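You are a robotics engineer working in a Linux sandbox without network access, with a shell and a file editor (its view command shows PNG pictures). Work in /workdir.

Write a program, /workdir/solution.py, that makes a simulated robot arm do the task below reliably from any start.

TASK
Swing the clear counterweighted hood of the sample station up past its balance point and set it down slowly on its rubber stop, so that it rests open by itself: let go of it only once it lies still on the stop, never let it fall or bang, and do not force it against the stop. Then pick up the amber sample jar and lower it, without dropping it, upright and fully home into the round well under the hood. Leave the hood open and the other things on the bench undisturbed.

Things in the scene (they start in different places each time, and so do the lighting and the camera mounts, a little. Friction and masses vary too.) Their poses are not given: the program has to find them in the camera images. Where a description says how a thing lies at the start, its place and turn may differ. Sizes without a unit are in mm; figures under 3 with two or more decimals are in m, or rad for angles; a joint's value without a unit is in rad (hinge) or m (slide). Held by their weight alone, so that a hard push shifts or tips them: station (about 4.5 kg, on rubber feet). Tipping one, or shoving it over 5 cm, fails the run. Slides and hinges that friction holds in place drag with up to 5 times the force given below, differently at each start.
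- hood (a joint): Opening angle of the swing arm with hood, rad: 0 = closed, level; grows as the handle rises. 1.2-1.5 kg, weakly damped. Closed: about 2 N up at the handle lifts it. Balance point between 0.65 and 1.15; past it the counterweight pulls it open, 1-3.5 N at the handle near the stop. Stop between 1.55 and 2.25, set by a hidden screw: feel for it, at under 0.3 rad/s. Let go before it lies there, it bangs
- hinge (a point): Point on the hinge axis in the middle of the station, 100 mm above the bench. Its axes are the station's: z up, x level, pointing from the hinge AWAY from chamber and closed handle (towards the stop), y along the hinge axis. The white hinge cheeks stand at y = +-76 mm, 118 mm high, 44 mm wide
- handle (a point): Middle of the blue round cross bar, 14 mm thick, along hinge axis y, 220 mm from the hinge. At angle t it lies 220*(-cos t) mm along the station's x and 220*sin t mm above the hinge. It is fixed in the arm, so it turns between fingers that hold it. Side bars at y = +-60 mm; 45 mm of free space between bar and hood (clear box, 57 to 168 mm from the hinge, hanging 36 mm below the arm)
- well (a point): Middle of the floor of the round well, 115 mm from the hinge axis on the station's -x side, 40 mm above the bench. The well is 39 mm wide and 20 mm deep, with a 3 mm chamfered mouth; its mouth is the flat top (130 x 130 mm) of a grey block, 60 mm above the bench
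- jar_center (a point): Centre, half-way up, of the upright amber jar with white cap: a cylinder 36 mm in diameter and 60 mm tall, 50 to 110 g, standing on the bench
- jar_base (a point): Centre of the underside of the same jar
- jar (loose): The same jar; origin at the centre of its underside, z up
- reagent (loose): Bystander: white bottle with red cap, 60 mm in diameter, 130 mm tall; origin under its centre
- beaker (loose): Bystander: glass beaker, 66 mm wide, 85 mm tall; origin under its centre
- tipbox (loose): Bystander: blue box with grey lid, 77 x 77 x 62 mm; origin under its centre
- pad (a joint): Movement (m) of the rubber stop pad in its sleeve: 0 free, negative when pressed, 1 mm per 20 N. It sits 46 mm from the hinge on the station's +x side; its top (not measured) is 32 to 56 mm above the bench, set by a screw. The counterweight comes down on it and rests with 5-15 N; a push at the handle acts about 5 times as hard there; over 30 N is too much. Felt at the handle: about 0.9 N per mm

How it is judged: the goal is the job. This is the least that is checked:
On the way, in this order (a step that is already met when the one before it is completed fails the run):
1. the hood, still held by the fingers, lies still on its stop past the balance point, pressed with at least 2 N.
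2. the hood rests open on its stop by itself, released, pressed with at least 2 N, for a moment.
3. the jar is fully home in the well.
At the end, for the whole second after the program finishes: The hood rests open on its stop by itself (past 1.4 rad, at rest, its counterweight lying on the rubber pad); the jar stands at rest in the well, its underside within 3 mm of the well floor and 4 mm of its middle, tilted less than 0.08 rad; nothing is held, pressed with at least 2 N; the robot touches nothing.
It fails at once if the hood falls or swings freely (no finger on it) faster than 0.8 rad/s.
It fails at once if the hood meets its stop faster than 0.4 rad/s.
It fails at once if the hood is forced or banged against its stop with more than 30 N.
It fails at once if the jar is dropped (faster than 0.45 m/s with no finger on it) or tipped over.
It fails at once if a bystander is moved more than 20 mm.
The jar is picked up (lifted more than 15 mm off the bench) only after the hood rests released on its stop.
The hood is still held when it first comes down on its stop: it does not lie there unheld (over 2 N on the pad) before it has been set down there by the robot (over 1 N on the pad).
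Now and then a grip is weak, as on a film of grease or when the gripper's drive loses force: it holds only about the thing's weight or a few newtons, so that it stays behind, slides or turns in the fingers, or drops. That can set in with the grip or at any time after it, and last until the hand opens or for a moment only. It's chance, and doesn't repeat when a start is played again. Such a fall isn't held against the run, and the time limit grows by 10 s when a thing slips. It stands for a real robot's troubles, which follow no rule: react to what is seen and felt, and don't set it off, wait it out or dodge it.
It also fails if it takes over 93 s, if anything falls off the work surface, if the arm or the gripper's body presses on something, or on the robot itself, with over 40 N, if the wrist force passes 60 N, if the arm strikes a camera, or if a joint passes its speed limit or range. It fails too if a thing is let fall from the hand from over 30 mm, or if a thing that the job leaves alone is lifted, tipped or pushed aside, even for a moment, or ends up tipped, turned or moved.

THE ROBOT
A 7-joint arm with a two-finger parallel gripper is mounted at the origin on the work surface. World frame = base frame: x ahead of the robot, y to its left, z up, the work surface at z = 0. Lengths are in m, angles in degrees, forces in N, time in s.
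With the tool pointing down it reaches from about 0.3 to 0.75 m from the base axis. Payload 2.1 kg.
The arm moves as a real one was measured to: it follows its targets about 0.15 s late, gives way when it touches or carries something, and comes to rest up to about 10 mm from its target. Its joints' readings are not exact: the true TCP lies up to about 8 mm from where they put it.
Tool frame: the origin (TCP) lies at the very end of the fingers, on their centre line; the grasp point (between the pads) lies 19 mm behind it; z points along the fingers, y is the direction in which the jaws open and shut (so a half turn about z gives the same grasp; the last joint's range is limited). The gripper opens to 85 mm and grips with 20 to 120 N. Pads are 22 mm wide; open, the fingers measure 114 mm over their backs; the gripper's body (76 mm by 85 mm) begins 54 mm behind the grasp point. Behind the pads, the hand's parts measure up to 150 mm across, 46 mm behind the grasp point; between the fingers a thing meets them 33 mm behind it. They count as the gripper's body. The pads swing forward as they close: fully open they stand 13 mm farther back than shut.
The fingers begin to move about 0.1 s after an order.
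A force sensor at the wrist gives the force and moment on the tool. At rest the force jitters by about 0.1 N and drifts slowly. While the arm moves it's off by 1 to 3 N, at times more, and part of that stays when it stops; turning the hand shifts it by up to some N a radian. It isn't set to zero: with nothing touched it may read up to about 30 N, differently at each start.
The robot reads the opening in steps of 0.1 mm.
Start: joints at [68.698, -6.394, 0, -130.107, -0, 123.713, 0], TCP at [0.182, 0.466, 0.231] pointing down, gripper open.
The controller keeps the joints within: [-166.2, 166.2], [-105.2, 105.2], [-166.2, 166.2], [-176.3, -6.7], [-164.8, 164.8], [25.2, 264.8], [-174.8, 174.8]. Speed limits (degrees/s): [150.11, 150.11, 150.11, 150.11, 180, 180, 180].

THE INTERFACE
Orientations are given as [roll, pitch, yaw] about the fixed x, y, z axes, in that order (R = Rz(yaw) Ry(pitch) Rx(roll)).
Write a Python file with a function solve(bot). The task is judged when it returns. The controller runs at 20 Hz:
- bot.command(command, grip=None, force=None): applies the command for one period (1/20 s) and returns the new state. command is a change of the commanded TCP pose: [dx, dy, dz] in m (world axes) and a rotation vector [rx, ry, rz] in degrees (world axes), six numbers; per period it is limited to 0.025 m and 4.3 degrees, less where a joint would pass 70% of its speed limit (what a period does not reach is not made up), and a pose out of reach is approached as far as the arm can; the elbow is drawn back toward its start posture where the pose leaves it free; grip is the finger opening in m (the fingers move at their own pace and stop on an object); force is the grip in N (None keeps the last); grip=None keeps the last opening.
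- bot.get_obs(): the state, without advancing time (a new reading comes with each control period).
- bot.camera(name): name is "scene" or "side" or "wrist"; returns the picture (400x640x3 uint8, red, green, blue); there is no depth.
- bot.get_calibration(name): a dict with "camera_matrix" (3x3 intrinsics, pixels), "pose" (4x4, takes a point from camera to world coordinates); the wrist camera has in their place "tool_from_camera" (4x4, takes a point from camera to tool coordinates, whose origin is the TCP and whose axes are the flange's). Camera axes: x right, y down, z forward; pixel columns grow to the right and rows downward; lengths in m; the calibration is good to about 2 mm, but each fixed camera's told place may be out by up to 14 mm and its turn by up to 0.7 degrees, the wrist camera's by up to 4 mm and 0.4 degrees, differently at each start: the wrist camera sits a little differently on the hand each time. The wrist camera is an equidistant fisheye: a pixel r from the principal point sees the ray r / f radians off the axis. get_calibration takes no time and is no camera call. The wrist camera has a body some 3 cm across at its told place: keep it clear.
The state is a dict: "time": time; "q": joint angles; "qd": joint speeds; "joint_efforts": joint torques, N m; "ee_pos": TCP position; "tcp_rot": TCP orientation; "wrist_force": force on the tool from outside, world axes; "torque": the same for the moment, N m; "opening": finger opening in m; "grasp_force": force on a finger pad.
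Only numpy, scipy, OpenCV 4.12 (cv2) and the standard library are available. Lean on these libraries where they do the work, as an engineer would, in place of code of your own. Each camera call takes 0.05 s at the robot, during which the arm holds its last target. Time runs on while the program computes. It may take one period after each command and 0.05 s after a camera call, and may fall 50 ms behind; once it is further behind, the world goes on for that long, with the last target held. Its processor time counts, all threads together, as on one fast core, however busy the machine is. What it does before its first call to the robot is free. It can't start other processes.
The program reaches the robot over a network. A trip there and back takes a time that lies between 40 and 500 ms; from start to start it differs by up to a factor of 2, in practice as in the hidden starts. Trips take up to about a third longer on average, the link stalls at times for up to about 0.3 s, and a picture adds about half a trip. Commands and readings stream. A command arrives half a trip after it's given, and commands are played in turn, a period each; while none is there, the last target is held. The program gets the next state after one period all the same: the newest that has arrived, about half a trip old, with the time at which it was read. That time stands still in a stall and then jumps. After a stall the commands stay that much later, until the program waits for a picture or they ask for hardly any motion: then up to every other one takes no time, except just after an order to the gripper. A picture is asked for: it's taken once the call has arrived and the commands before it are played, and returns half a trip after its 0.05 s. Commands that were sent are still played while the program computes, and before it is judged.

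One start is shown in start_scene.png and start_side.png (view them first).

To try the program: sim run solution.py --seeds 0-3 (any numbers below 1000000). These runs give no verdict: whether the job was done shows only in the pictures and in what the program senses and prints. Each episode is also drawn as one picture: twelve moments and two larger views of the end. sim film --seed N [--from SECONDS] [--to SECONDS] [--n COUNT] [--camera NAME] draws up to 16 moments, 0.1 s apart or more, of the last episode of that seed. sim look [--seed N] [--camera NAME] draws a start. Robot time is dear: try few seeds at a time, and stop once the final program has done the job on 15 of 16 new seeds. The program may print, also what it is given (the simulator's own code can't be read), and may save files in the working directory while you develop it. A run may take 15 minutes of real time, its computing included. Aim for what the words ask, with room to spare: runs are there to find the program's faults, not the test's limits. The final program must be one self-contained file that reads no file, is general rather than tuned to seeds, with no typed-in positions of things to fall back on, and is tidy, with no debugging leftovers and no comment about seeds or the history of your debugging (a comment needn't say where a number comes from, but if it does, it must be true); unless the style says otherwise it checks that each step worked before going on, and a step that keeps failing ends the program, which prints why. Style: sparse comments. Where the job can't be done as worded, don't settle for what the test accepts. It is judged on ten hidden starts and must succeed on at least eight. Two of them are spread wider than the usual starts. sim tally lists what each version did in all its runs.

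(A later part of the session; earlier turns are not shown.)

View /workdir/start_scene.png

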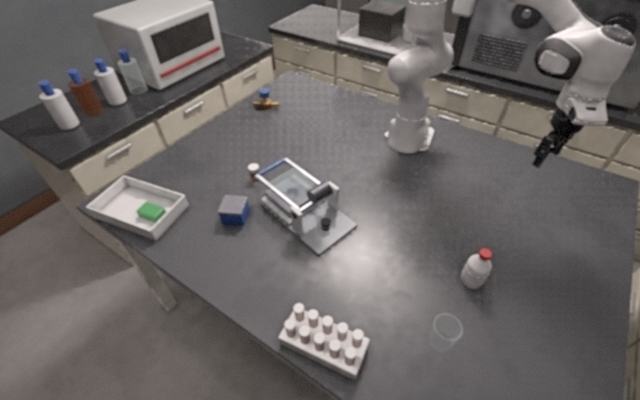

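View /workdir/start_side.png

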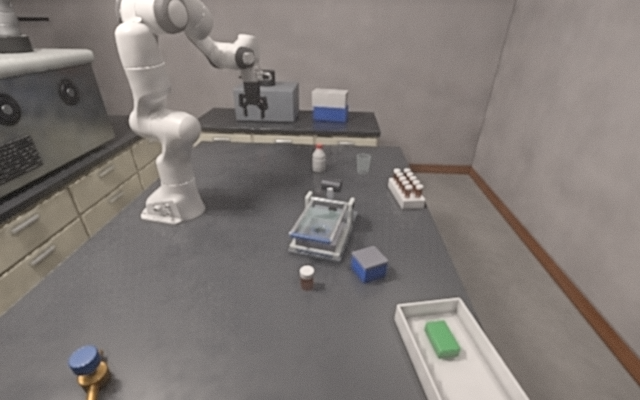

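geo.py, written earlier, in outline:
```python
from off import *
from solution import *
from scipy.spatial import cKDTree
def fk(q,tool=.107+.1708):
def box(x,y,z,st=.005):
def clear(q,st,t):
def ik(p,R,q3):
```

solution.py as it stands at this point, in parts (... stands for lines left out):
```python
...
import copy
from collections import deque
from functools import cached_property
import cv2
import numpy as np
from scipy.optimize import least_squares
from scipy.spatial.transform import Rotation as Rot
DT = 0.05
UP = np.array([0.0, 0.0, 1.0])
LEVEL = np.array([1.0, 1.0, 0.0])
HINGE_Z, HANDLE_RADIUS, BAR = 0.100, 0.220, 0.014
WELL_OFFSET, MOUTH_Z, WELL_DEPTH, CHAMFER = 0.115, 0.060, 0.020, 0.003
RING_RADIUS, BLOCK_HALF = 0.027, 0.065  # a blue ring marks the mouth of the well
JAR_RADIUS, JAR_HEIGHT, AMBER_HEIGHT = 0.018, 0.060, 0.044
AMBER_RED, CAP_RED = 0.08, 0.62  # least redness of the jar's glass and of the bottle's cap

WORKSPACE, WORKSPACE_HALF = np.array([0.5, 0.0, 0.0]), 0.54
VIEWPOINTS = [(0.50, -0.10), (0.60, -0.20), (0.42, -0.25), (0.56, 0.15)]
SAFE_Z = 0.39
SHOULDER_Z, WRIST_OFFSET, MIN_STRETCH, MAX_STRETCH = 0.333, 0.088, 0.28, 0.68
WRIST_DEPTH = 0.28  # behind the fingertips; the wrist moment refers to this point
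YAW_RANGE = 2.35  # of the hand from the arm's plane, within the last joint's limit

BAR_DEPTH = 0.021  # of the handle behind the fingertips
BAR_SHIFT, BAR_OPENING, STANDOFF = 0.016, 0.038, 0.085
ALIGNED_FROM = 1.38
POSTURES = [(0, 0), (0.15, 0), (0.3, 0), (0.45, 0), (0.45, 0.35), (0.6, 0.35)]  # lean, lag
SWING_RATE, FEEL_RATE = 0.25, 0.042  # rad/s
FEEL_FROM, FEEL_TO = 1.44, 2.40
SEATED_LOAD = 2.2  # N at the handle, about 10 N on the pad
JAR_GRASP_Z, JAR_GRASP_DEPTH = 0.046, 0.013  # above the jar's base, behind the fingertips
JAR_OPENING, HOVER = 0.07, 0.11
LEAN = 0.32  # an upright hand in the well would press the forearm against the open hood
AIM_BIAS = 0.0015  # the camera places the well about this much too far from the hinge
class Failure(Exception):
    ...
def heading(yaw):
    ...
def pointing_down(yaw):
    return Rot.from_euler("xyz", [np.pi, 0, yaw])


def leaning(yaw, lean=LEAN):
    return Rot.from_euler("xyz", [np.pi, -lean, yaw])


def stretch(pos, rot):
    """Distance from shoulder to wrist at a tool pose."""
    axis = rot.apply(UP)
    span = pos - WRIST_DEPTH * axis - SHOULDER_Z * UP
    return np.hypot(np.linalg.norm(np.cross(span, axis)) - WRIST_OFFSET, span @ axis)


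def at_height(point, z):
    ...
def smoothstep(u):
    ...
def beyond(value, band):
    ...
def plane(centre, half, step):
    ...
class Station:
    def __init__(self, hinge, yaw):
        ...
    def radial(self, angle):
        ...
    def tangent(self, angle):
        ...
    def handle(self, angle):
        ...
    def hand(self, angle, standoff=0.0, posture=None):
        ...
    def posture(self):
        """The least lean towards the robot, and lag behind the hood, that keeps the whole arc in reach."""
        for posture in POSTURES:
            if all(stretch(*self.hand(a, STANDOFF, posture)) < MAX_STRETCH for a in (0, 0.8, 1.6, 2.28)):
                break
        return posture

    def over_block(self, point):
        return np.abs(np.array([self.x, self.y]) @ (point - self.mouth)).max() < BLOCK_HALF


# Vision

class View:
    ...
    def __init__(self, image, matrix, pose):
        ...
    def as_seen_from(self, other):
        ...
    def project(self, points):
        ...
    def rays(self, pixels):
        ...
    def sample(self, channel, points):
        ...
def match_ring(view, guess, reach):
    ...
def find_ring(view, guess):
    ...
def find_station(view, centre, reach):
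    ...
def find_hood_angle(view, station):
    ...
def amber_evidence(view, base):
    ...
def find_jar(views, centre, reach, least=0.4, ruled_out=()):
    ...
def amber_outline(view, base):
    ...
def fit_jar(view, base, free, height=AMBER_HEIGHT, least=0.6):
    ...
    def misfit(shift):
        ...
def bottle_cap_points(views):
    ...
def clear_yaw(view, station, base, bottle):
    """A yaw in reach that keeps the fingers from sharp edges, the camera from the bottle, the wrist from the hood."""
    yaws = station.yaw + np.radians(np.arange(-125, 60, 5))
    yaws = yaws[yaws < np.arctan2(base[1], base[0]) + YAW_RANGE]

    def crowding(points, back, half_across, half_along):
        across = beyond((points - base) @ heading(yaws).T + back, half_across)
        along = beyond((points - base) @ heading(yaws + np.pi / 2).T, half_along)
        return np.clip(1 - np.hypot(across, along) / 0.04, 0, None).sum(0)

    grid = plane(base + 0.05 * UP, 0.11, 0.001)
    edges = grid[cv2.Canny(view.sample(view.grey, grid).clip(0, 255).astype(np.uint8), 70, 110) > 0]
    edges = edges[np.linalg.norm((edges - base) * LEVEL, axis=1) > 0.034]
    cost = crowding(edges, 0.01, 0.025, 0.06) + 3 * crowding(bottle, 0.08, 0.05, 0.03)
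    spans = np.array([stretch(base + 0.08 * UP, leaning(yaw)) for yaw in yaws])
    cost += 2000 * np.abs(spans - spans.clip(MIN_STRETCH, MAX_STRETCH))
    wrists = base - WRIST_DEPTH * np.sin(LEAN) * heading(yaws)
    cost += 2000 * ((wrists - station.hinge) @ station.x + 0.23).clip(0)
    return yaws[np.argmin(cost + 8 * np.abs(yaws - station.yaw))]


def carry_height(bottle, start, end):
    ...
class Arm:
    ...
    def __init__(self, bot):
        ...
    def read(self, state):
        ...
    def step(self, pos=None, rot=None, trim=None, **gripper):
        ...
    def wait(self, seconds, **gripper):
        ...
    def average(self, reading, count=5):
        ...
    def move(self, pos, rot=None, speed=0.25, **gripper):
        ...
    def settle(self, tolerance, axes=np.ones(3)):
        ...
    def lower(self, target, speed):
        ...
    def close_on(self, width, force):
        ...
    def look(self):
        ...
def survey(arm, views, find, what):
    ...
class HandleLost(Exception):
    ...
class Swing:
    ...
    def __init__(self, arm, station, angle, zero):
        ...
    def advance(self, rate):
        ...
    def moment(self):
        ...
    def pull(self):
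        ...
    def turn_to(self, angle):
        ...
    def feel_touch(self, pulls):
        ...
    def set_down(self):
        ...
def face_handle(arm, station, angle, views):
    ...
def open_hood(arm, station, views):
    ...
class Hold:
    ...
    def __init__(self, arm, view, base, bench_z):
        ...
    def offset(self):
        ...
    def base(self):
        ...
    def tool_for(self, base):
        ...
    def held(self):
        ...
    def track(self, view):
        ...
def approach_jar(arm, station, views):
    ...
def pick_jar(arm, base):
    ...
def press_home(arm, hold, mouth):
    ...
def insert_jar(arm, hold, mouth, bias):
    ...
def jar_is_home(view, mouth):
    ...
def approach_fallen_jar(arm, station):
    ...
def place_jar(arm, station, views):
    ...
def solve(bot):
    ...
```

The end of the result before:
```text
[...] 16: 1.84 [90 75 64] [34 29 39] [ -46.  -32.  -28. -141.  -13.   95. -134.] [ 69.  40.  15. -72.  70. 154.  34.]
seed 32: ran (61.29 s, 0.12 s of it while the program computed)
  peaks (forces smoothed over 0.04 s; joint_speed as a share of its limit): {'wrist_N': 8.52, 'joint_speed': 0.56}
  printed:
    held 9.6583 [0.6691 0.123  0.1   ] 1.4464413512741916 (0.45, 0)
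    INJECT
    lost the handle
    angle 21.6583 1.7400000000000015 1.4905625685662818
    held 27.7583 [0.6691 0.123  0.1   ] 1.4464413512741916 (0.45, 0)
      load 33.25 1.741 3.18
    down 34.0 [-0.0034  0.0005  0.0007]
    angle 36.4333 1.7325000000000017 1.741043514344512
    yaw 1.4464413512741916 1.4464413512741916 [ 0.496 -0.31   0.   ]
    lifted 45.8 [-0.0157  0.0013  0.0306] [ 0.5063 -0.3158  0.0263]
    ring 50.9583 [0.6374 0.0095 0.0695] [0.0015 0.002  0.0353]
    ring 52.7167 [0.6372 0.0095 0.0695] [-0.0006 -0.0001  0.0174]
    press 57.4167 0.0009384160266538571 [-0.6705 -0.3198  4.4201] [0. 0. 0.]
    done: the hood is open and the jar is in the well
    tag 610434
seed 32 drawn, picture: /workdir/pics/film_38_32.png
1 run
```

```bash
cd /workdir; python3 - <<'E'
s=open('solution.py').read()
def rep(a,b):
    global s
    assert s.count(a)==1,a
    s=s.replace(a,b)
a=s.index('        """The least lean towards');b=s.index('    def over_block')
s=s[:a]+'''        """The lean towards the robot and the lag behind the hood that best keep the whole arc in reach."""
        def cost(posture):
            strain = max(out_of_reach(*self.hand(angle, standoff, posture))
                         for angle in np.linspace(0, 2.28, 7) for standoff in (0, 0.05))
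            return 30 * strain + posture[0] + 0.5 * posture[1]

        return min(POSTURES, key=cost)

'''+s[b:]
rep("POSTURES = [(0, 0), (0.15, 0), (0.3, 0), (0.45, 0), (0.45, 0.35), (0.6, 0.35)]  # lean, lag","POSTURES = [(lean, lag) for lean in (0, 0.15, 0.3, 0.45, 0.6) for lag in (0, 0.35)]")
rep('''def stretch(pos, rot):
    """Distance from shoulder to wrist at a tool pose."""''','''def out_of_reach(pos, rot):
    """How much too far from the shoulder, or too close to it, the wrist is at a tool pose."""''')
rep('''    return np.hypot(np.linalg.norm(np.cross(span, axis)) - WRIST_OFFSET, span @ axis)
''','''    stretch = np.hypot(np.linalg.norm(np.cross(span, axis)) - WRIST_OFFSET, span @ axis)
    return max(0.0, stretch - MAX_STRETCH, MIN_STRETCH - stretch)
''')
rep('''    spans = np.array([stretch(base + 0.08 * UP, leaning(yaw)) for yaw in yaws])
    cost += 2000 * np.abs(spans - spans.clip(MIN_STRETCH, MAX_STRETCH))
''','''    cost += 2000 * np.array([out_of_reach(base + 0.08 * UP, leaning(yaw)) for yaw in yaws])
''')
rep("0.088, 0.28, 0.68","0.088, 0.30, 0.68")
open('solution.py','w').write(s)
E
python3 - <<'E'
from geo import *
import time
L=load('560671')['log'];Q=np.array([l[2]['q'] for l in L])
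for k in range(40,700,30):
    s=L[k][2];F=fk(np.radians(s['q']));print(round(s['time'],1),s['q'].round(),np.linalg.norm(F[4][:3,3]-[0,0,.333]).round(3))
for h,yaw in(([.5036,.1928],1.29),([.47,0],1.57),([.42,-.03],1.9),([.42,.22],1.1),([.42,.15],1.57),([.56,.1],1.57),([.62,.15],1.57),([.65,.18],1.25),([.69,.22],1.57),([.68,.2],1.1)):
    t=time.time();st=Station(np.r_[h,.1],yaw);p=st.posture;dt=time.time()-t
    print(h,yaw,p,np.array([out_of_reach(*st.hand(a,so)) for a in(0,.5,1,2.25) for so in(0,.085)]).round(3),round(dt,3))
E
```

```text
2.0 [  28.  -25.  -26. -127.  -10.  106.   -4.] 0.466
3.9 [   8.  -21.  -22. -140.    4.  127.   -7.] 0.399
5.6 [  29.  -35.  -46. -175.   35.  175.  -29.] 0.208
7.1 [  79.  -38.  -89. -166.   36.  197.  -34.] 0.257
8.6 [  81.  -39.  -92. -166.   33.  198.  -34.] 0.259
10.2 [  76.  -38.  -87. -167.   32.  198.  -30.] 0.252
11.7 [  46.  -31.  -49. -168.   34.  182.  -18.] 0.247
13.2 [  27.  -31.  -23. -165.   31.  172.   -3.] 0.264
14.7 [  12.  -28.    3. -156.   14.  163.   23.] 0.312
16.2 [   5.  -24.   15. -147.   -4.  152.   41.] 0.364
17.7 [   6.  -21.   16. -143.  -11.  148.   47.] 0.383
19.2 [   9.  -18.   16. -139.  -17.  143.   52.] 0.403
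20.7 [  12.  -15.   15. -135.  -22.  139.   56.] 0.424
22.2 [  16.  -12.   14. -131.  -26.  134.   60.] 0.445
23.7 [  20.   -8.   12. -127.  -30.  129.   62.] 0.465
25.2 [  24.   -4.   10. -123.  -32.  124.   64.] 0.485
26.7 [  29.   -1.    8. -118.  -34.  120.   65.] 0.503
28.2 [  34.    3.    5. -114.  -36.  115.   66.] 0.523
29.7 [  38.    5.    2. -112.  -36.  113.   66.] 0.532
31.6 [  43.    5.   -0. -105.  -36.  106.   66.] 0.559
33.3 [  40.   -8.   -8. -113.  -24.  106.   37.] 0.528
34.8 [  21.  -12.  -29. -122.   -6.  110.  -51.] 0.489
[0.5036, 0.1928] 1.29 (0, 0.35) [0.    0.    0.    0.    0.    0.    0.    0.006] 0.009
[0.47, 0] 1.57 (0, 0) [0. 0. 0. 0. 0. 0. 0. 0.] 0.009
[0.42, -0.03] 1.9 (0, 0) [0. 0. 0. 0. 0. 0. 0. 0.] 0.01
[0.42, 0.22] 1.1 (0, 0) [0.079 0.054 0.078 0.037 0.032 0.    0.01  0.078] 0.009
[0.42, 0.15] 1.57 (0, 0) [0. 0. 0. 0. 0. 0. 0. 0.] 0.009
[0.56, 0.1] 1.57 (0, 0) [0. 0. 0. 0. 0. 0. 0. 0.] 0.009
[0.62, 0.15] 1.57 (0, 0.35) [0.    0.    0.    0.    0.    0.    0.    0.016] 0.009
[0.65, 0.18] 1.25 (0.45, 0.35) [0.    0.    0.    0.    0.    0.    0.    0.001] 0.009
[0.69, 0.22] 1.57 (0.6, 0) [0. 0. 0. 0. 0. 0. 0. 0.] 0.009
[0.68, 0.2] 1.1 (0.6, 0.35) [0.    0.    0.    0.004 0.    0.    0.024 0.04 ] 0.009
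```

```bash
cd /workdir; sed -i 's/for lean in (0, 0.15, 0.3, 0.45, 0.6)/for lean in (-0.3, -0.15, 0, 0.15, 0.3, 0.45, 0.55)/; s/30 \* strain + posture\[0\] + 0.5 \* posture\[1\]/30 * strain + abs(posture[0]) + 0.25 * posture[1]/' solution.py; cp solution.py work.py; grep -v '#DBG' work.py > solution.py; cat solution.py; awk 'length>110' solution.py
```

```text
"""Open the station's hood onto its stop, then set the amber jar into the well."""
import copy
from collections import deque
from functools import cached_property

import cv2
import numpy as np
from scipy.optimize import least_squares
from scipy.spatial.transform import Rotation as Rot

DT = 0.05
UP = np.array([0.0, 0.0, 1.0])
LEVEL = np.array([1.0, 1.0, 0.0])

HINGE_Z, HANDLE_RADIUS, BAR = 0.100, 0.220, 0.014
WELL_OFFSET, MOUTH_Z, WELL_DEPTH, CHAMFER = 0.115, 0.060, 0.020, 0.003
RING_RADIUS, BLOCK_HALF = 0.027, 0.065  # a blue ring marks the mouth of the well
JAR_RADIUS, JAR_HEIGHT, AMBER_HEIGHT = 0.018, 0.060, 0.044
AMBER_RED, CAP_RED = 0.08, 0.62  # least redness of the jar's glass and of the bottle's cap

WORKSPACE, WORKSPACE_HALF = np.array([0.5, 0.0, 0.0]), 0.54
VIEWPOINTS = [(0.50, -0.10), (0.60, -0.20), (0.42, -0.25), (0.56, 0.15)]
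SAFE_Z = 0.39
SHOULDER_Z, WRIST_OFFSET, MIN_STRETCH, MAX_STRETCH = 0.333, 0.088, 0.30, 0.68
WRIST_DEPTH = 0.28  # behind the fingertips; the wrist moment refers to this point
YAW_RANGE = 2.35  # of the hand from the arm's plane, within the last joint's limit

BAR_DEPTH = 0.021  # of the handle behind the fingertips
BAR_SHIFT, BAR_OPENING, STANDOFF = 0.016, 0.038, 0.085
ALIGNED_FROM = 1.38
POSTURES = [(lean, lag) for lean in (-0.3, -0.15, 0, 0.15, 0.3, 0.45, 0.55) for lag in (0, 0.35)]
SWING_RATE, FEEL_RATE = 0.25, 0.042  # rad/s
FEEL_FROM, FEEL_TO = 1.44, 2.40
SEATED_LOAD = 2.2  # N at the handle, about 10 N on the pad
JAR_GRASP_Z, JAR_GRASP_DEPTH = 0.046, 0.013  # above the jar's base, behind the fingertips
JAR_OPENING, HOVER = 0.07, 0.11
LEAN = 0.32  # an upright hand in the well would press the forearm against the open hood
AIM_BIAS = 0.0015  # the camera places the well about this much too far from the hinge


class Failure(Exception):
    pass


def heading(yaw):
    return np.stack([np.cos(yaw), np.sin(yaw), 0 * yaw], axis=-1)


def pointing_down(yaw):
    return Rot.from_euler("xyz", [np.pi, 0, yaw])


def leaning(yaw, lean=LEAN):
    return Rot.from_euler("xyz", [np.pi, -lean, yaw])


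def out_of_reach(pos, rot):
    """How much too far from the shoulder, or too close to it, the wrist is at a tool pose."""
    axis = rot.apply(UP)
    span = pos - WRIST_DEPTH * axis - SHOULDER_Z * UP
    stretch = np.hypot(np.linalg.norm(np.cross(span, axis)) - WRIST_OFFSET, span @ axis)
    return max(0.0, stretch - MAX_STRETCH, MIN_STRETCH - stretch)


def at_height(point, z):
    return np.array([point[0], point[1], z])


def smoothstep(u):
    u = np.clip(u, 0, 1)
    return u * u * (3 - 2 * u)


def beyond(value, band):
    return value - np.clip(value, -band, band)


def plane(centre, half, step):
    n = round(half / step)
    x, y = np.meshgrid(np.arange(-n, n + 1) * step, np.arange(-n, n + 1) * step)
    return centre + np.dstack([x, y, 0 * x])


class Station:
    def __init__(self, hinge, yaw):
        self.hinge, self.yaw = hinge, yaw
        self.x, self.y = heading(yaw), heading(yaw + np.pi / 2)
        self.mouth = at_height(hinge - WELL_OFFSET * self.x, MOUTH_Z)

    def radial(self, angle):
        return -np.cos(angle) * self.x + np.sin(angle) * UP

    def tangent(self, angle):
        return np.sin(angle) * self.x + np.cos(angle) * UP

    def handle(self, angle):
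        return self.hinge + HANDLE_RADIUS * self.radial(angle)

    def hand(self, angle, standoff=0.0, posture=None):
        """Tool pose at the handle: untilted among the things on the bench, later turning with the hood."""
        lean, lag = posture or self.posture
        tilt = smoothstep(angle / ALIGNED_FROM) * (angle - lag - np.pi / 2)
        rot = Rot.from_rotvec(tilt * self.y) * leaning(self.yaw - np.pi / 2, lean)
        return self.handle(angle) + BAR_SHIFT * self.y + rot.apply([0, 0, BAR_DEPTH - standoff]), rot

    @cached_property
    def posture(self):
        """The lean towards the robot and the lag behind the hood that best keep the whole arc in reach."""
        def cost(posture):
            strain = max(out_of_reach(*self.hand(angle, standoff, posture))
                         for angle in np.linspace(0, 2.28, 7) for standoff in (0, 0.05))
            return 30 * strain + abs(posture[0]) + 0.25 * posture[1]

        return min(POSTURES, key=cost)

    def over_block(self, point):
        return np.abs(np.array([self.x, self.y]) @ (point - self.mouth)).max() < BLOCK_HALF


# Vision

class View:
    """A wrist picture and the pose it was taken from."""

    def __init__(self, image, matrix, pose):
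        self.focal, self.centre = np.diag(matrix)[:2], matrix[:2, 2]
        self.axes, self.eye = pose[:3, :3], pose[:3, 3]
        coarse = image[::8, ::8].reshape(-1, 3) + 1.0
        tint = np.median(coarse / coarse.mean(1, keepdims=True), axis=0)
        r, g, b = cv2.split((image / tint).astype(np.float32))
        self.grey = (r + g + b) / 3
        self.blue = (b - (r + g) / 2) / (self.grey + 10)
        self.red = cv2.GaussianBlur((r - g) / (self.grey + 30), (0, 0), 0.7)

    def as_seen_from(self, other):
        view = copy.copy(self)
        view.axes, view.eye = other.axes, other.eye
        return view

    def project(self, points):
        p = (points - self.eye) @ self.axes
        r = np.hypot(p[..., :1], p[..., 1:2]) + 1e-9
        return p[..., :2] / r * np.arctan2(r, p[..., 2:]) * self.focal + self.centre

    def rays(self, pixels):
        d = (pixels - self.centre) / self.focal
        a = np.linalg.norm(d, axis=1, keepdims=True)
        return np.hstack([d * np.sinc(a / np.pi), np.cos(a)]) @ self.axes.T

    def sample(self, channel, points):
        pixels = self.project(points).astype(np.float32)
        return cv2.remap(channel, pixels, None, cv2.INTER_LINEAR, borderMode=cv2.BORDER_REPLICATE)


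def match_ring(view, guess, reach):
    half = 36
    grid = plane(guess, reach + half * 0.001, 0.001)
    r = np.linalg.norm(plane(np.zeros(3), half * 0.001, 0.001), axis=2)
    ring = (np.abs(r - RING_RADIUS) < 0.003).astype(np.float32)
    blue = view.sample(view.blue, grid).clip(0, 0.3)
    _, score, _, (col, row) = cv2.minMaxLoc(cv2.matchTemplate(blue, ring, cv2.TM_CCOEFF_NORMED))
    return score, grid[row + half, col + half]


def find_ring(view, guess):
    """Centre of the ring, which may be partly hidden, at the height of the guess."""
    score, centre = match_ring(view, guess, 0.022)
    if score < 0.35:
        return None
    outward = heading(np.linspace(0, 2 * np.pi, 60, endpoint=False))
    radii = RING_RADIUS + np.linspace(-0.007, 0.007, 57)
    for _ in range(2):
        blue = view.sample(view.blue, centre + outward[:, None] * radii[:, None])
        floor = np.maximum(blue[:, :4].mean(1), blue[:, -4:].mean(1))[:, None]
        contrast = blue.max(1, keepdims=True) - floor
        seen = contrast[:, 0] > max(0.05, 0.4 * np.percentile(contrast, 85))
        if seen.sum() < 15:
            return None
        weight = ((blue - floor)[seen] / contrast[seen] - 0.3).clip(0, 0.4)
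        points = centre + outward[seen] * (weight @ radii / weight.sum(1))[:, None]
        fit = least_squares(lambda c: np.linalg.norm(points[:, :2] - c, axis=1) - RING_RADIUS,
                            centre[:2], loss="cauchy", f_scale=0.0007, x_scale=0.001)
        centre = at_height(fit.x, guess[2])
    return centre


def find_station(view, centre, reach):
    """The closed station: a blue bar with the blue ring behind it."""
    step = max(0.001, reach / 270)
    grid = plane(at_height(centre, HINGE_Z), reach, step)
    mask = (view.sample(view.blue, grid) > 0.25).astype(np.uint8)
    mask = cv2.morphologyEx(mask, cv2.MORPH_CLOSE, np.ones((3, 3)))
    best, station = 0.45, None
    for contour in cv2.findContours(mask, cv2.RETR_EXTERNAL, cv2.CHAIN_APPROX_NONE)[0]:
        middle, size, turn = cv2.minAreaRect(contour)
        if not (0.105 < max(size) * step < 0.145 and 0.006 < min(size) * step < 0.028):
            continue
        bar = grid[0, 0] + np.r_[middle, 0] * step
        across = np.radians(turn + 90 * (size[0] > size[1]))
        for yaw in (across, across - np.pi):
            candidate = Station(bar + HANDLE_RADIUS * heading(yaw), yaw)
            score, _ = match_ring(view, candidate.mouth, 0.015)
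            if score > best:
                best, station = score, candidate
    return station


def find_hood_angle(view, station):
    angles = np.arange(-0.1, FEEL_TO + 0.1, 0.005)
    bars = np.array([station.handle(a) for a in angles])
    facing = np.sum((view.eye - bars) * (bars - station.hinge), axis=1) > 0
    along = np.linspace(-0.045, 0.045, 19)[:, None] * station.y
    cover = (view.sample(view.blue, bars[:, None] + along) > 0.25).mean(1) * facing
    if cover.max() < 0.6:
        return None
    return float(np.median(angles[cover > 0.85 * cover.max()]))


def amber_evidence(view, base):
    """From 0 to 1, how well amber shows under a cap; at least middling from above, where little can."""
    towards = view.eye - base
    least = 0.7 if np.hypot(*towards[:2]) < 0.35 * towards[2] else 0.0
    side = JAR_RADIUS * heading(np.arctan2(towards[1], towards[0]) + np.linspace(-0.9, 0.9, 7))
    red = view.sample(view.red, base + side + np.array([0.012, 0.020, 0.028])[:, None, None] * UP)
    return np.clip(1.5 * np.mean(red > AMBER_RED), least, 1) if red.max() < CAP_RED else 0.0


def find_jar(views, centre, reach, least=0.4, ruled_out=()):
    """Rough base of a jar that stands at the height of centre: a white disc with amber under it."""
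    step, half = 0.002, 14
    grid = plane(centre + JAR_HEIGHT * UP, reach + half * step, step)
    disc = np.linalg.norm(plane(np.zeros(3), half * step, step), axis=2) < JAR_RADIUS
    best, found = least, None
    for view in views:
        scores = cv2.matchTemplate(view.sample(view.grey, grid), disc.astype(np.float32), cv2.TM_CCOEFF_NORMED)
        for _ in range(12):
            _, score, _, (col, row) = cv2.minMaxLoc(scores)
            cv2.circle(scores, (col, row), half, 0, -1)
            base = at_height(grid[row + half, col + half], centre[2])
            if np.linalg.norm(base) > 0.8 or any(np.linalg.norm(base - p) < 0.04 for p in ruled_out):
                continue
            score = score ** 2 * amber_evidence(view, base)
            if score > best:
                best, found = score, base
    return found


def amber_outline(view, base):
    count, labels, stats, middles = cv2.connectedComponentsWithStats((view.red > AMBER_RED).astype(np.uint8))
    expected = view.project(base + 0.015 * UP)
    blobs = [(np.linalg.norm(middles[k] - expected), k) for k in range(1, count)
             if stats[k, cv2.CC_STAT_AREA] > 120]
    if not blobs or min(blobs)[0] > 70:
        return None
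    blob = (labels == min(blobs)[1]).astype(np.uint8)
    level = np.median(view.red[blob > 0]) / 2
    blob = cv2.dilate(blob, np.ones((7, 7)))
    x, y, w, h = cv2.boundingRect(blob)
    fine = cv2.resize((view.red * blob)[y:y + h, x:x + w], None, fx=4, fy=4)
    contours = cv2.findContours((fine > level).astype(np.uint8), cv2.RETR_EXTERNAL, cv2.CHAIN_APPROX_NONE)[0]
    return (max(contours, key=len)[::4, 0] + 0.5) / 4 - 0.5 + [x, y]


def fit_jar(view, base, free, height=AMBER_HEIGHT, least=0.6):
    """Fit an upright jar to the amber outline, moving its base along the axes named in free."""
    outline = amber_outline(view, base)
    if outline is None:
        return None
    rays = view.rays(outline)
    slope = rays[:, :2] / rays[:, 2:]
    axes = np.eye(3)[["xyz".index(name) for name in free]]

    def misfit(shift):
        p = base + shift @ axes
        low, rise = view.eye[:2] + slope * (p[2] - view.eye[2]) - p[:2], slope * height
        u = np.clip(-np.sum(low * rise, 1) / np.sum(rise * rise, 1), 0, 1)
        outside_body = np.linalg.norm(low + u[:, None] * rise, axis=1) - JAR_RADIUS
        behind_cap = JAR_RADIUS - np.linalg.norm(low + rise, axis=1)
        return 1000 * np.maximum(outside_body, behind_cap)

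    # Start from the outline's centroid, and only then discount the outliers.
    seen = view.eye[:2] + slope.mean(0) * (base[2] + height / 2 - view.eye[2])
    near = (view.eye - base)[:2] / np.linalg.norm((view.eye - base)[:2])
    shift = axes @ np.r_[seen - 0.6 * JAR_RADIUS * near - base[:2], 0]
    for loss in ("soft_l1", "cauchy"):
        fit = least_squares(misfit, shift, loss=loss, f_scale=0.5, x_scale=0.001, max_nfev=30)
        shift = fit.x
    return base + shift @ axes if np.mean(np.abs(fit.fun) < 2) > least else None


def bottle_cap_points(views):
    """Where the red cap of the bottle, the one tall bystander, was seen."""
    grid = plane(at_height(WORKSPACE, 0.125), WORKSPACE_HALF, 0.004)
    return np.vstack([grid[view.sample(view.red, grid) > CAP_RED] for view in views])


def clear_yaw(view, station, base, bottle):
    """A yaw in reach that keeps the fingers from sharp edges, the camera from the bottle, the wrist from the hood."""
    yaws = station.yaw + np.radians(np.arange(-125, 60, 5))
    yaws = yaws[yaws < np.arctan2(base[1], base[0]) + YAW_RANGE]

    def crowding(points, back, half_across, half_along):
        across = beyond((points - base) @ heading(yaws).T + back, half_across)
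        along = beyond((points - base) @ heading(yaws + np.pi / 2).T, half_along)
        return np.clip(1 - np.hypot(across, along) / 0.04, 0, None).sum(0)

    grid = plane(base + 0.05 * UP, 0.11, 0.001)
    edges = grid[cv2.Canny(view.sample(view.grey, grid).clip(0, 255).astype(np.uint8), 70, 110) > 0]
    edges = edges[np.linalg.norm((edges - base) * LEVEL, axis=1) > 0.034]
    cost = crowding(edges, 0.01, 0.025, 0.06) + 3 * crowding(bottle, 0.08, 0.05, 0.03)
    cost += 2000 * np.array([out_of_reach(base + 0.08 * UP, leaning(yaw)) for yaw in yaws])
    wrists = base - WRIST_DEPTH * np.sin(LEAN) * heading(yaws)
    cost += 2000 * ((wrists - station.hinge) @ station.x + 0.23).clip(0)
    return yaws[np.argmin(cost + 8 * np.abs(yaws - station.yaw))]


def carry_height(bottle, start, end):
    """Height of the jar's base on the way: low, unless the bottle may be near the path."""
    path = np.linspace(start, end, 20)
    clear = len(bottle) and np.linalg.norm((bottle[:, None] - path) * LEVEL, axis=2).min() > 0.09
    return 0.11 if clear else 0.165


# Motion

class Arm:
    """Follows a goal pose; trimming removes the error that joint friction leaves."""

    def __init__(self, bot):
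        self.bot = bot
        self.lens = bot.get_calibration("wrist")
        self.time = None
        self.read(bot.get_obs())
        self.goal, self.goal_rot = self.pos, self.rot
        self.trail = deque([self.goal], maxlen=6)  # the oldest is where the lagging arm is due

    def read(self, state):
        self.fresh, self.time = state["time"] != self.time, state["time"]
        self.pos = np.array(state["ee_pos"])
        self.rot = Rot.from_euler("xyz", state["tcp_rot"], degrees=True)
        self.force, self.torque = np.array(state["wrist_force"]), np.array(state["torque"])
        self.opening = state["opening"]
< truncated lines 343-395 >
...       unsent = max(0.0, unsent - rate * DT)
            sideways = np.clip(target - self.goal, -0.002, 0.002) * LEVEL
            self.step(self.goal + sideways - rate * DT * UP, trim=LEVEL)
        self.goal = at_height(self.goal, self.pos[2])
        return gap < 0.002

    def close_on(self, width, force):
        """Close gently; True if something of about that width is held."""
        for grip in np.arange(self.opening, width - 0.004, -0.0025):
            self.step(trim=LEVEL, grip=grip, force=force)
        self.wait(0.45, grip=0.0)
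        return abs(self.average(lambda: self.opening, 2) - width) < 0.005

    def look(self):
        image = self.bot.camera("wrist")
        self.read(self.bot.get_obs())
        if np.linalg.norm(self.goal - self.pos) > 0.03:  # the goal was out of reach
            self.goal, self.goal_rot = self.pos, self.rot
        tool = np.eye(4)
        tool[:3, :3], tool[:3, 3] = self.rot.as_matrix(), self.pos
        return View(image, self.lens["camera_matrix"], tool @ self.lens["tool_from_camera"])


def survey(arm, views, find, what):
    """Look down from one viewpoint after another until find(views) has an answer."""
    found = find(views) if views else None
    for spot in VIEWPOINTS:
        if found is None:
            arm.move(at_height(spot, SAFE_Z), pointing_down(0), speed=0.3)
            arm.wait(0.4)
            views.append(arm.look())
            found = find(views)
    if found is None:
        raise Failure(f"cannot find {what}")
    return found


# The hood

class HandleLost(Exception):
    pass


class Swing:
    """Guides the gripped handle along its arc, giving way to forces across the arc."""

    def __init__(self, arm, station, angle, zero):
        self.arm, self.station, self.angle, self.zero = arm, station, angle, zero
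        self.offset = np.zeros(3)

    def advance(self, rate):
        arm, station = self.arm, self.station
        self.angle += rate * DT
        across = np.array([station.radial(self.angle), station.y])
        strain = across @ (arm.force - self.zero)
        self.offset += 0.001 * DT * beyond(strain, 2.5) @ across
        pos, rot = station.hand(self.angle)
        arm.step(pos + self.offset, rot)
        if arm.opening < BAR / 2 or np.abs(strain).max() > 25:
            raise HandleLost

    def moment(self):
        """The wrist moment as a force at the handle: a quiet signal of a first touch."""
        return -self.arm.torque @ self.station.y / (WRIST_DEPTH - BAR_DEPTH)

    def pull(self):
        """The hood's pull at the handle, counting the twist that the pads carry."""
        arm, station = self.arm, self.station
        wrist = station.handle(self.angle) - arm.goal_rot.apply((WRIST_DEPTH - BAR_DEPTH) * UP)
        about_hinge = arm.torque + np.cross(wrist - station.hinge, arm.force - self.zero)
        return about_hinge @ station.y / HANDLE_RADIUS

    def turn_to(self, angle):
        rate, direction = 0.0, np.sign(angle - self.angle)
        while (left := direction * (angle - self.angle)) > 0:
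            rate = min(rate + 0.02, SWING_RATE, FEEL_RATE + 1.2 * left)
            self.advance(direction * rate)

    def feel_touch(self, pulls):
        """Creep on until the load changes, adding to the record of pulls."""
        moments = [self.moment()] * 16
        while self.angle < FEEL_TO:
            self.advance(FEEL_RATE * self.arm.fresh)
            if self.arm.fresh:
                pulls.append(self.pull())
                moments.append(self.moment())
            kink = np.median(moments[-16:-6]) - max(moments[-2:]) > 0.35
            if len(pulls) > 10 and (kink or np.median(pulls[-28:-7]) - np.mean(pulls[-4:]) > 2.0):
                return
        raise Failure("felt no stop within the hood's range")

    def set_down(self):
        """Return once the stop carries the hood, and the hood has lain still on it."""
        pulls = []
        while True:
            self.feel_touch(pulls)
            free = np.median(pulls[-28:-7])
            for _ in range(10):
                self.arm.wait(0.35)
                load = free - self.arm.average(self.pull)
                if load > SEATED_LOAD:
                    for _ in range(15):
                        self.advance(0.0)
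                    return
                if load < 0.6:
                    break
                for _ in range(3):
                    self.advance(FEEL_RATE)


def face_handle(arm, station, angle, views):
    """From a standoff at angle, find the handle and move round to face it."""
    for _ in range(4):
        views.append(arm.look())
        seen = find_hood_angle(views[-1], station)
        if seen is not None and seen < 0.35:  # this far below its balance point it falls shut
            return 0.0
        if seen is not None and abs(seen - angle) < 0.15:
            return seen
        if seen is None:
            seen = 0.0 if angle < 1.1 else 1.9 if angle < 1.6 else 1.0
        for via in np.linspace(angle, seen, 2 + int(abs(seen - angle) / 0.7))[1:]:
            arm.move(*station.hand(via, STANDOFF))
        arm.wait(0.4)
        angle = seen
    raise Failure("cannot see the handle")


def open_hood(arm, station, views):
    """Returns the station, located more closely."""
    angle = 0.0
    for _ in range(4):
        if angle == 0:
            arm.move(*station.hand(angle, STANDOFF))
            arm.settle(0.004)
            station = find_station(arm.look(), station.handle(0), 0.11) or station
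        elif angle > FEEL_FROM:
            angle -= 0.015  # so that closing lifts the hood off the stop rather than pressing it
        arm.move(*station.hand(angle, 0.036), grip=BAR_OPENING)
        arm.settle(0.002)
        swing = Swing(arm, station, angle, arm.force)
        try:
            arm.move(*station.hand(angle), speed=0.06)
            arm.wait(0.25)
            if np.linalg.norm(arm.force - swing.zero) > 8:
                raise HandleLost
            arm.settle(0.002)
            swing.zero = arm.average(lambda: arm.force, 3)
            if not arm.close_on(BAR, 25):
                raise HandleLost
            if angle > FEEL_FROM:  # it slipped onto its stop: lift it off and set it down properly
                swing.turn_to(angle - 0.15)
            swing.turn_to(max(FEEL_FROM, angle - 0.06))
            swing.set_down()
            seated = True
        except HandleLost:
            print("lost the handle")
            seated = False
        arm.wait(0.6, grip=BAR_OPENING)
        arm.move(*station.hand(swing.angle, STANDOFF), speed=0.1)
        arm.wait(0.4, grip=0.085)
        angle = face_handle(arm, station, swing.angle, views)
        if seated and angle > FEEL_FROM and abs(angle - swing.angle) < 0.12:
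            arm.move(at_height(arm.goal, max(arm.goal[2], SAFE_Z - 0.03)))
            return station
    raise Failure("could not set the hood down on its stop")


# The jar

class Hold:
    """The gripped jar: where its base sits in the hand, and how high the bench seems to be."""

    def __init__(self, arm, view, base, bench_z):
        self.arm, self.bench_z = arm, bench_z
        self.first_view, self.first_pos, self.first_rot = view, arm.pos, arm.rot
        self.seen = base

    @property
    def offset(self):
        return self.first_rot.inv().apply(self.seen - self.first_pos)

    def base(self):
        return self.arm.pos + self.arm.rot.apply(self.offset)

    def tool_for(self, base):
        return base - self.arm.goal_rot.apply(self.offset)

    def held(self):
        return self.arm.opening > 1.5 * JAR_RADIUS

    def track(self, view):
        """Follow the jar if it slides in the fingers. True if it is seen to sit where it did."""
        base = fit_jar(view.as_seen_from(self.first_view), self.seen, "z") if self.held() else None
        if base is None:
            return False
        firm = abs(base[2] - self.seen[2]) < 0.004
        if not firm:
            self.seen = base
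        return firm


def approach_jar(arm, station, views):
    """Find the jar, confirm it from closer by, and hover over it turned clear of its neighbours."""
    ruled_out = []
    for _ in range(4):
        guess = survey(arm, views, lambda seen: find_jar(seen, WORKSPACE, WORKSPACE_HALF, ruled_out=ruled_out),
                       "the jar standing upright")
        yaw = min(station.yaw, np.arctan2(guess[1], guess[0]) + YAW_RANGE)
        if (arm.goal - station.hinge) @ station.x > -0.13:
            arm.move(at_height(station.mouth - 0.03 * station.x, SAFE_Z), pointing_down(yaw - 0.8))
        arm.move(at_height(guess, 0.23), pointing_down(yaw))
        arm.wait(0.35)
        views.append(arm.look())
        base = find_jar(views[-1:], guess, 0.05, least=0.3)
        if base is not None:
            yaw = clear_yaw(views[-1], station, base, bottle_cap_points(views))
            arm.move(base + HOVER * UP, leaning(yaw), grip=JAR_OPENING)
            return base
        ruled_out.append(guess)
        arm.move(at_height(arm.goal, SAFE_Z))
    raise Failure("cannot find the jar")


def pick_jar(arm, base):
    """Grip the jar under the hand and lift it a little. None, with the hand clear, if that fails."""
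    support_z = base[2]
    arm.wait(0.35)
    base = fit_jar(arm.look(), base, "xyz")
    if base is None or abs(base[2] - support_z) > 0.025:
        return None
    base[2] = np.clip(base[2], support_z - 0.008, support_z + 0.014)
    if arm.lower(base + JAR_GRASP_Z * UP + arm.goal_rot.apply(JAR_GRASP_DEPTH * UP), 0.07):
        arm.settle(0.002, LEVEL)
        if arm.close_on(2 * JAR_RADIUS, 60):
            view = arm.look()
            gripped = fit_jar(view, base, "xy")
            hold = Hold(arm, view, base if gripped is None else gripped, base[2] - support_z)
            arm.move(arm.goal + 0.022 * UP)
            arm.wait(0.3)
            if hold.track(arm.look()):
                return hold
            print("the jar slips")
            if hold.held():
                arm.lower(at_height(arm.goal, hold.tool_for(base)[2]), 0.02)
    arm.wait(0.5, grip=JAR_OPENING)
    arm.move(at_height(arm.goal, support_z + HOVER))
    return None


def press_home(arm, hold, mouth):
    """Lower the jar into the well, yielding to its rim and walls. True if it reaches the floor."""
    zero = arm.average(lambda: np.r_[arm.force, arm.torque], 3)
    target, give, pressing = hold.tool_for(mouth), np.zeros(3), 0
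    for _ in range(200):
        force, torque = arm.force - zero[:3], arm.torque - zero[3:]
        above_floor = hold.base()[2] - (mouth[2] - WELL_DEPTH)
        seated = above_floor < 0.007
        pressing = pressing + 1 if force[2] > 3 else 0
        if not hold.held() or above_floor < -0.007 or pressing > (5 if seated else 50):
            break
        if above_floor < WELL_DEPTH - 2 * CHAMFER:
            give += 0.001 * DT * beyond(force, 0.7) * LEVEL * (not seated)
        elif force[2] > 2:
            lever = arm.rot.apply(hold.offset + WRIST_DEPTH * UP)
            side = np.cross(UP, torque - np.cross(lever, force))  # towards the touching edge
            give -= 0.002 * DT * side / max(np.linalg.norm(side), 0.06)
        give *= 0.003 / max(np.linalg.norm(give), 0.003)
        rate = 0.011 * np.clip((5 - force[2]) / 4, -0.5, 1)
        arm.step(at_height(target + give, arm.goal[2] - rate * DT), trim=1.3 * LEVEL)
    for _ in range(20):  # a pressing hand would spring down as it lets go
        if arm.force[2] - zero[2] < 2.5:
            break
        arm.step(arm.goal + 0.015 * DT * UP)
    arm.goal = at_height(arm.goal, arm.pos[2])
    return seated


def insert_jar(arm, hold, mouth, bias):
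    """Seat the held jar in the well, unless it leaves the hand first."""
    for _ in range(3):
        for height, speed in ((0.036, 0.04), (0.019, 0.02)):
            if not hold.held():
                return
            arm.lower(hold.tool_for(mouth + bias + height * UP), speed)
            arm.settle(0.003, LEVEL)
            view = arm.look()
            hold.track(view)
            ring = find_ring(view, mouth)
            mouth = mouth if ring is None else ring
        if not hold.held() or ring is not None and press_home(arm, hold, mouth + bias):
            return
        print("the jar did not go in")
        arm.move(hold.tool_for(mouth + 0.055 * UP), speed=0.05)
        arm.wait(0.3)
    raise Failure("the jar does not go into the well")


def jar_is_home(view, mouth):
    ring = find_ring(view, mouth)
    if ring is None:
        return False
    jar = fit_jar(view, ring - CHAMFER * UP, "xy", AMBER_HEIGHT - WELL_DEPTH + CHAMFER, least=0.4)
    return jar is not None and np.linalg.norm((jar - ring) * LEVEL) < 0.005


def approach_fallen_jar(arm, station):
    """Hover over a jar that has slipped from the hand, onto the block or the bench."""
    arm.move(at_height(station.mouth - 0.03 * station.x, 0.25))
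    arm.wait(0.35)
    base = find_jar([arm.look()], station.mouth, BLOCK_HALF)
    if base is not None and station.over_block(base):
        arm.move(base + HOVER * UP, grip=JAR_OPENING)
        return base
    arm.move(at_height(arm.goal, SAFE_Z))
    return approach_jar(arm, station, [])


def place_jar(arm, station, views):
    for attempt in range(3):
        base = approach_fallen_jar(arm, station) if attempt else approach_jar(arm, station, views)
        for _ in range(3):
            if (hold := pick_jar(arm, base)) is not None:
                break
        else:
            raise Failure("cannot get a firm grip on the jar")
        mouth = station.mouth + hold.bench_z * UP
        height = hold.bench_z + carry_height(bottle_cap_points(views), base, mouth)
        arm.move(at_height(arm.goal, hold.tool_for(height * UP)[2]), speed=0.12)
        rot = leaning(station.yaw)
        arm.move(at_height(mouth, height) - rot.apply(hold.offset), rot, speed=0.14)
        arm.wait(0.25)
        insert_jar(arm, hold, mouth, AIM_BIAS * station.x)
        arm.wait(0.6, grip=JAR_OPENING)
        arm.move(at_height(arm.goal, mouth[2] + 0.075), speed=0.1)
        arm.wait(0.35, grip=0.085)
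        if jar_is_home(arm.look(), mouth):
            return
        print("the jar is not in the well")
    raise Failure("could not place the jar")


def solve(bot):
    arm = Arm(bot)
    views = []
    try:
        station = survey(arm, views, lambda seen: find_station(seen[-1], WORKSPACE, WORKSPACE_HALF),
                         "the station")
        station = open_hood(arm, station, views)
        place_jar(arm, station, views)
        print("done: the hood is open and the jar is in the well")
    except Failure as reason:
        print(f"stopped: {reason}")
        scores = cv2.matchTemplate(view.sample(view.grey, grid), disc.astype(np.float32), cv2.TM_CCOEFF_NORMED)
    """A yaw in reach that keeps the fingers from sharp edges, the camera from the bottle, the wrist from the hood."""
        guess = survey(arm, views, lambda seen: find_jar(seen, WORKSPACE, WORKSPACE_HALF, ruled_out=ruled_out),
```

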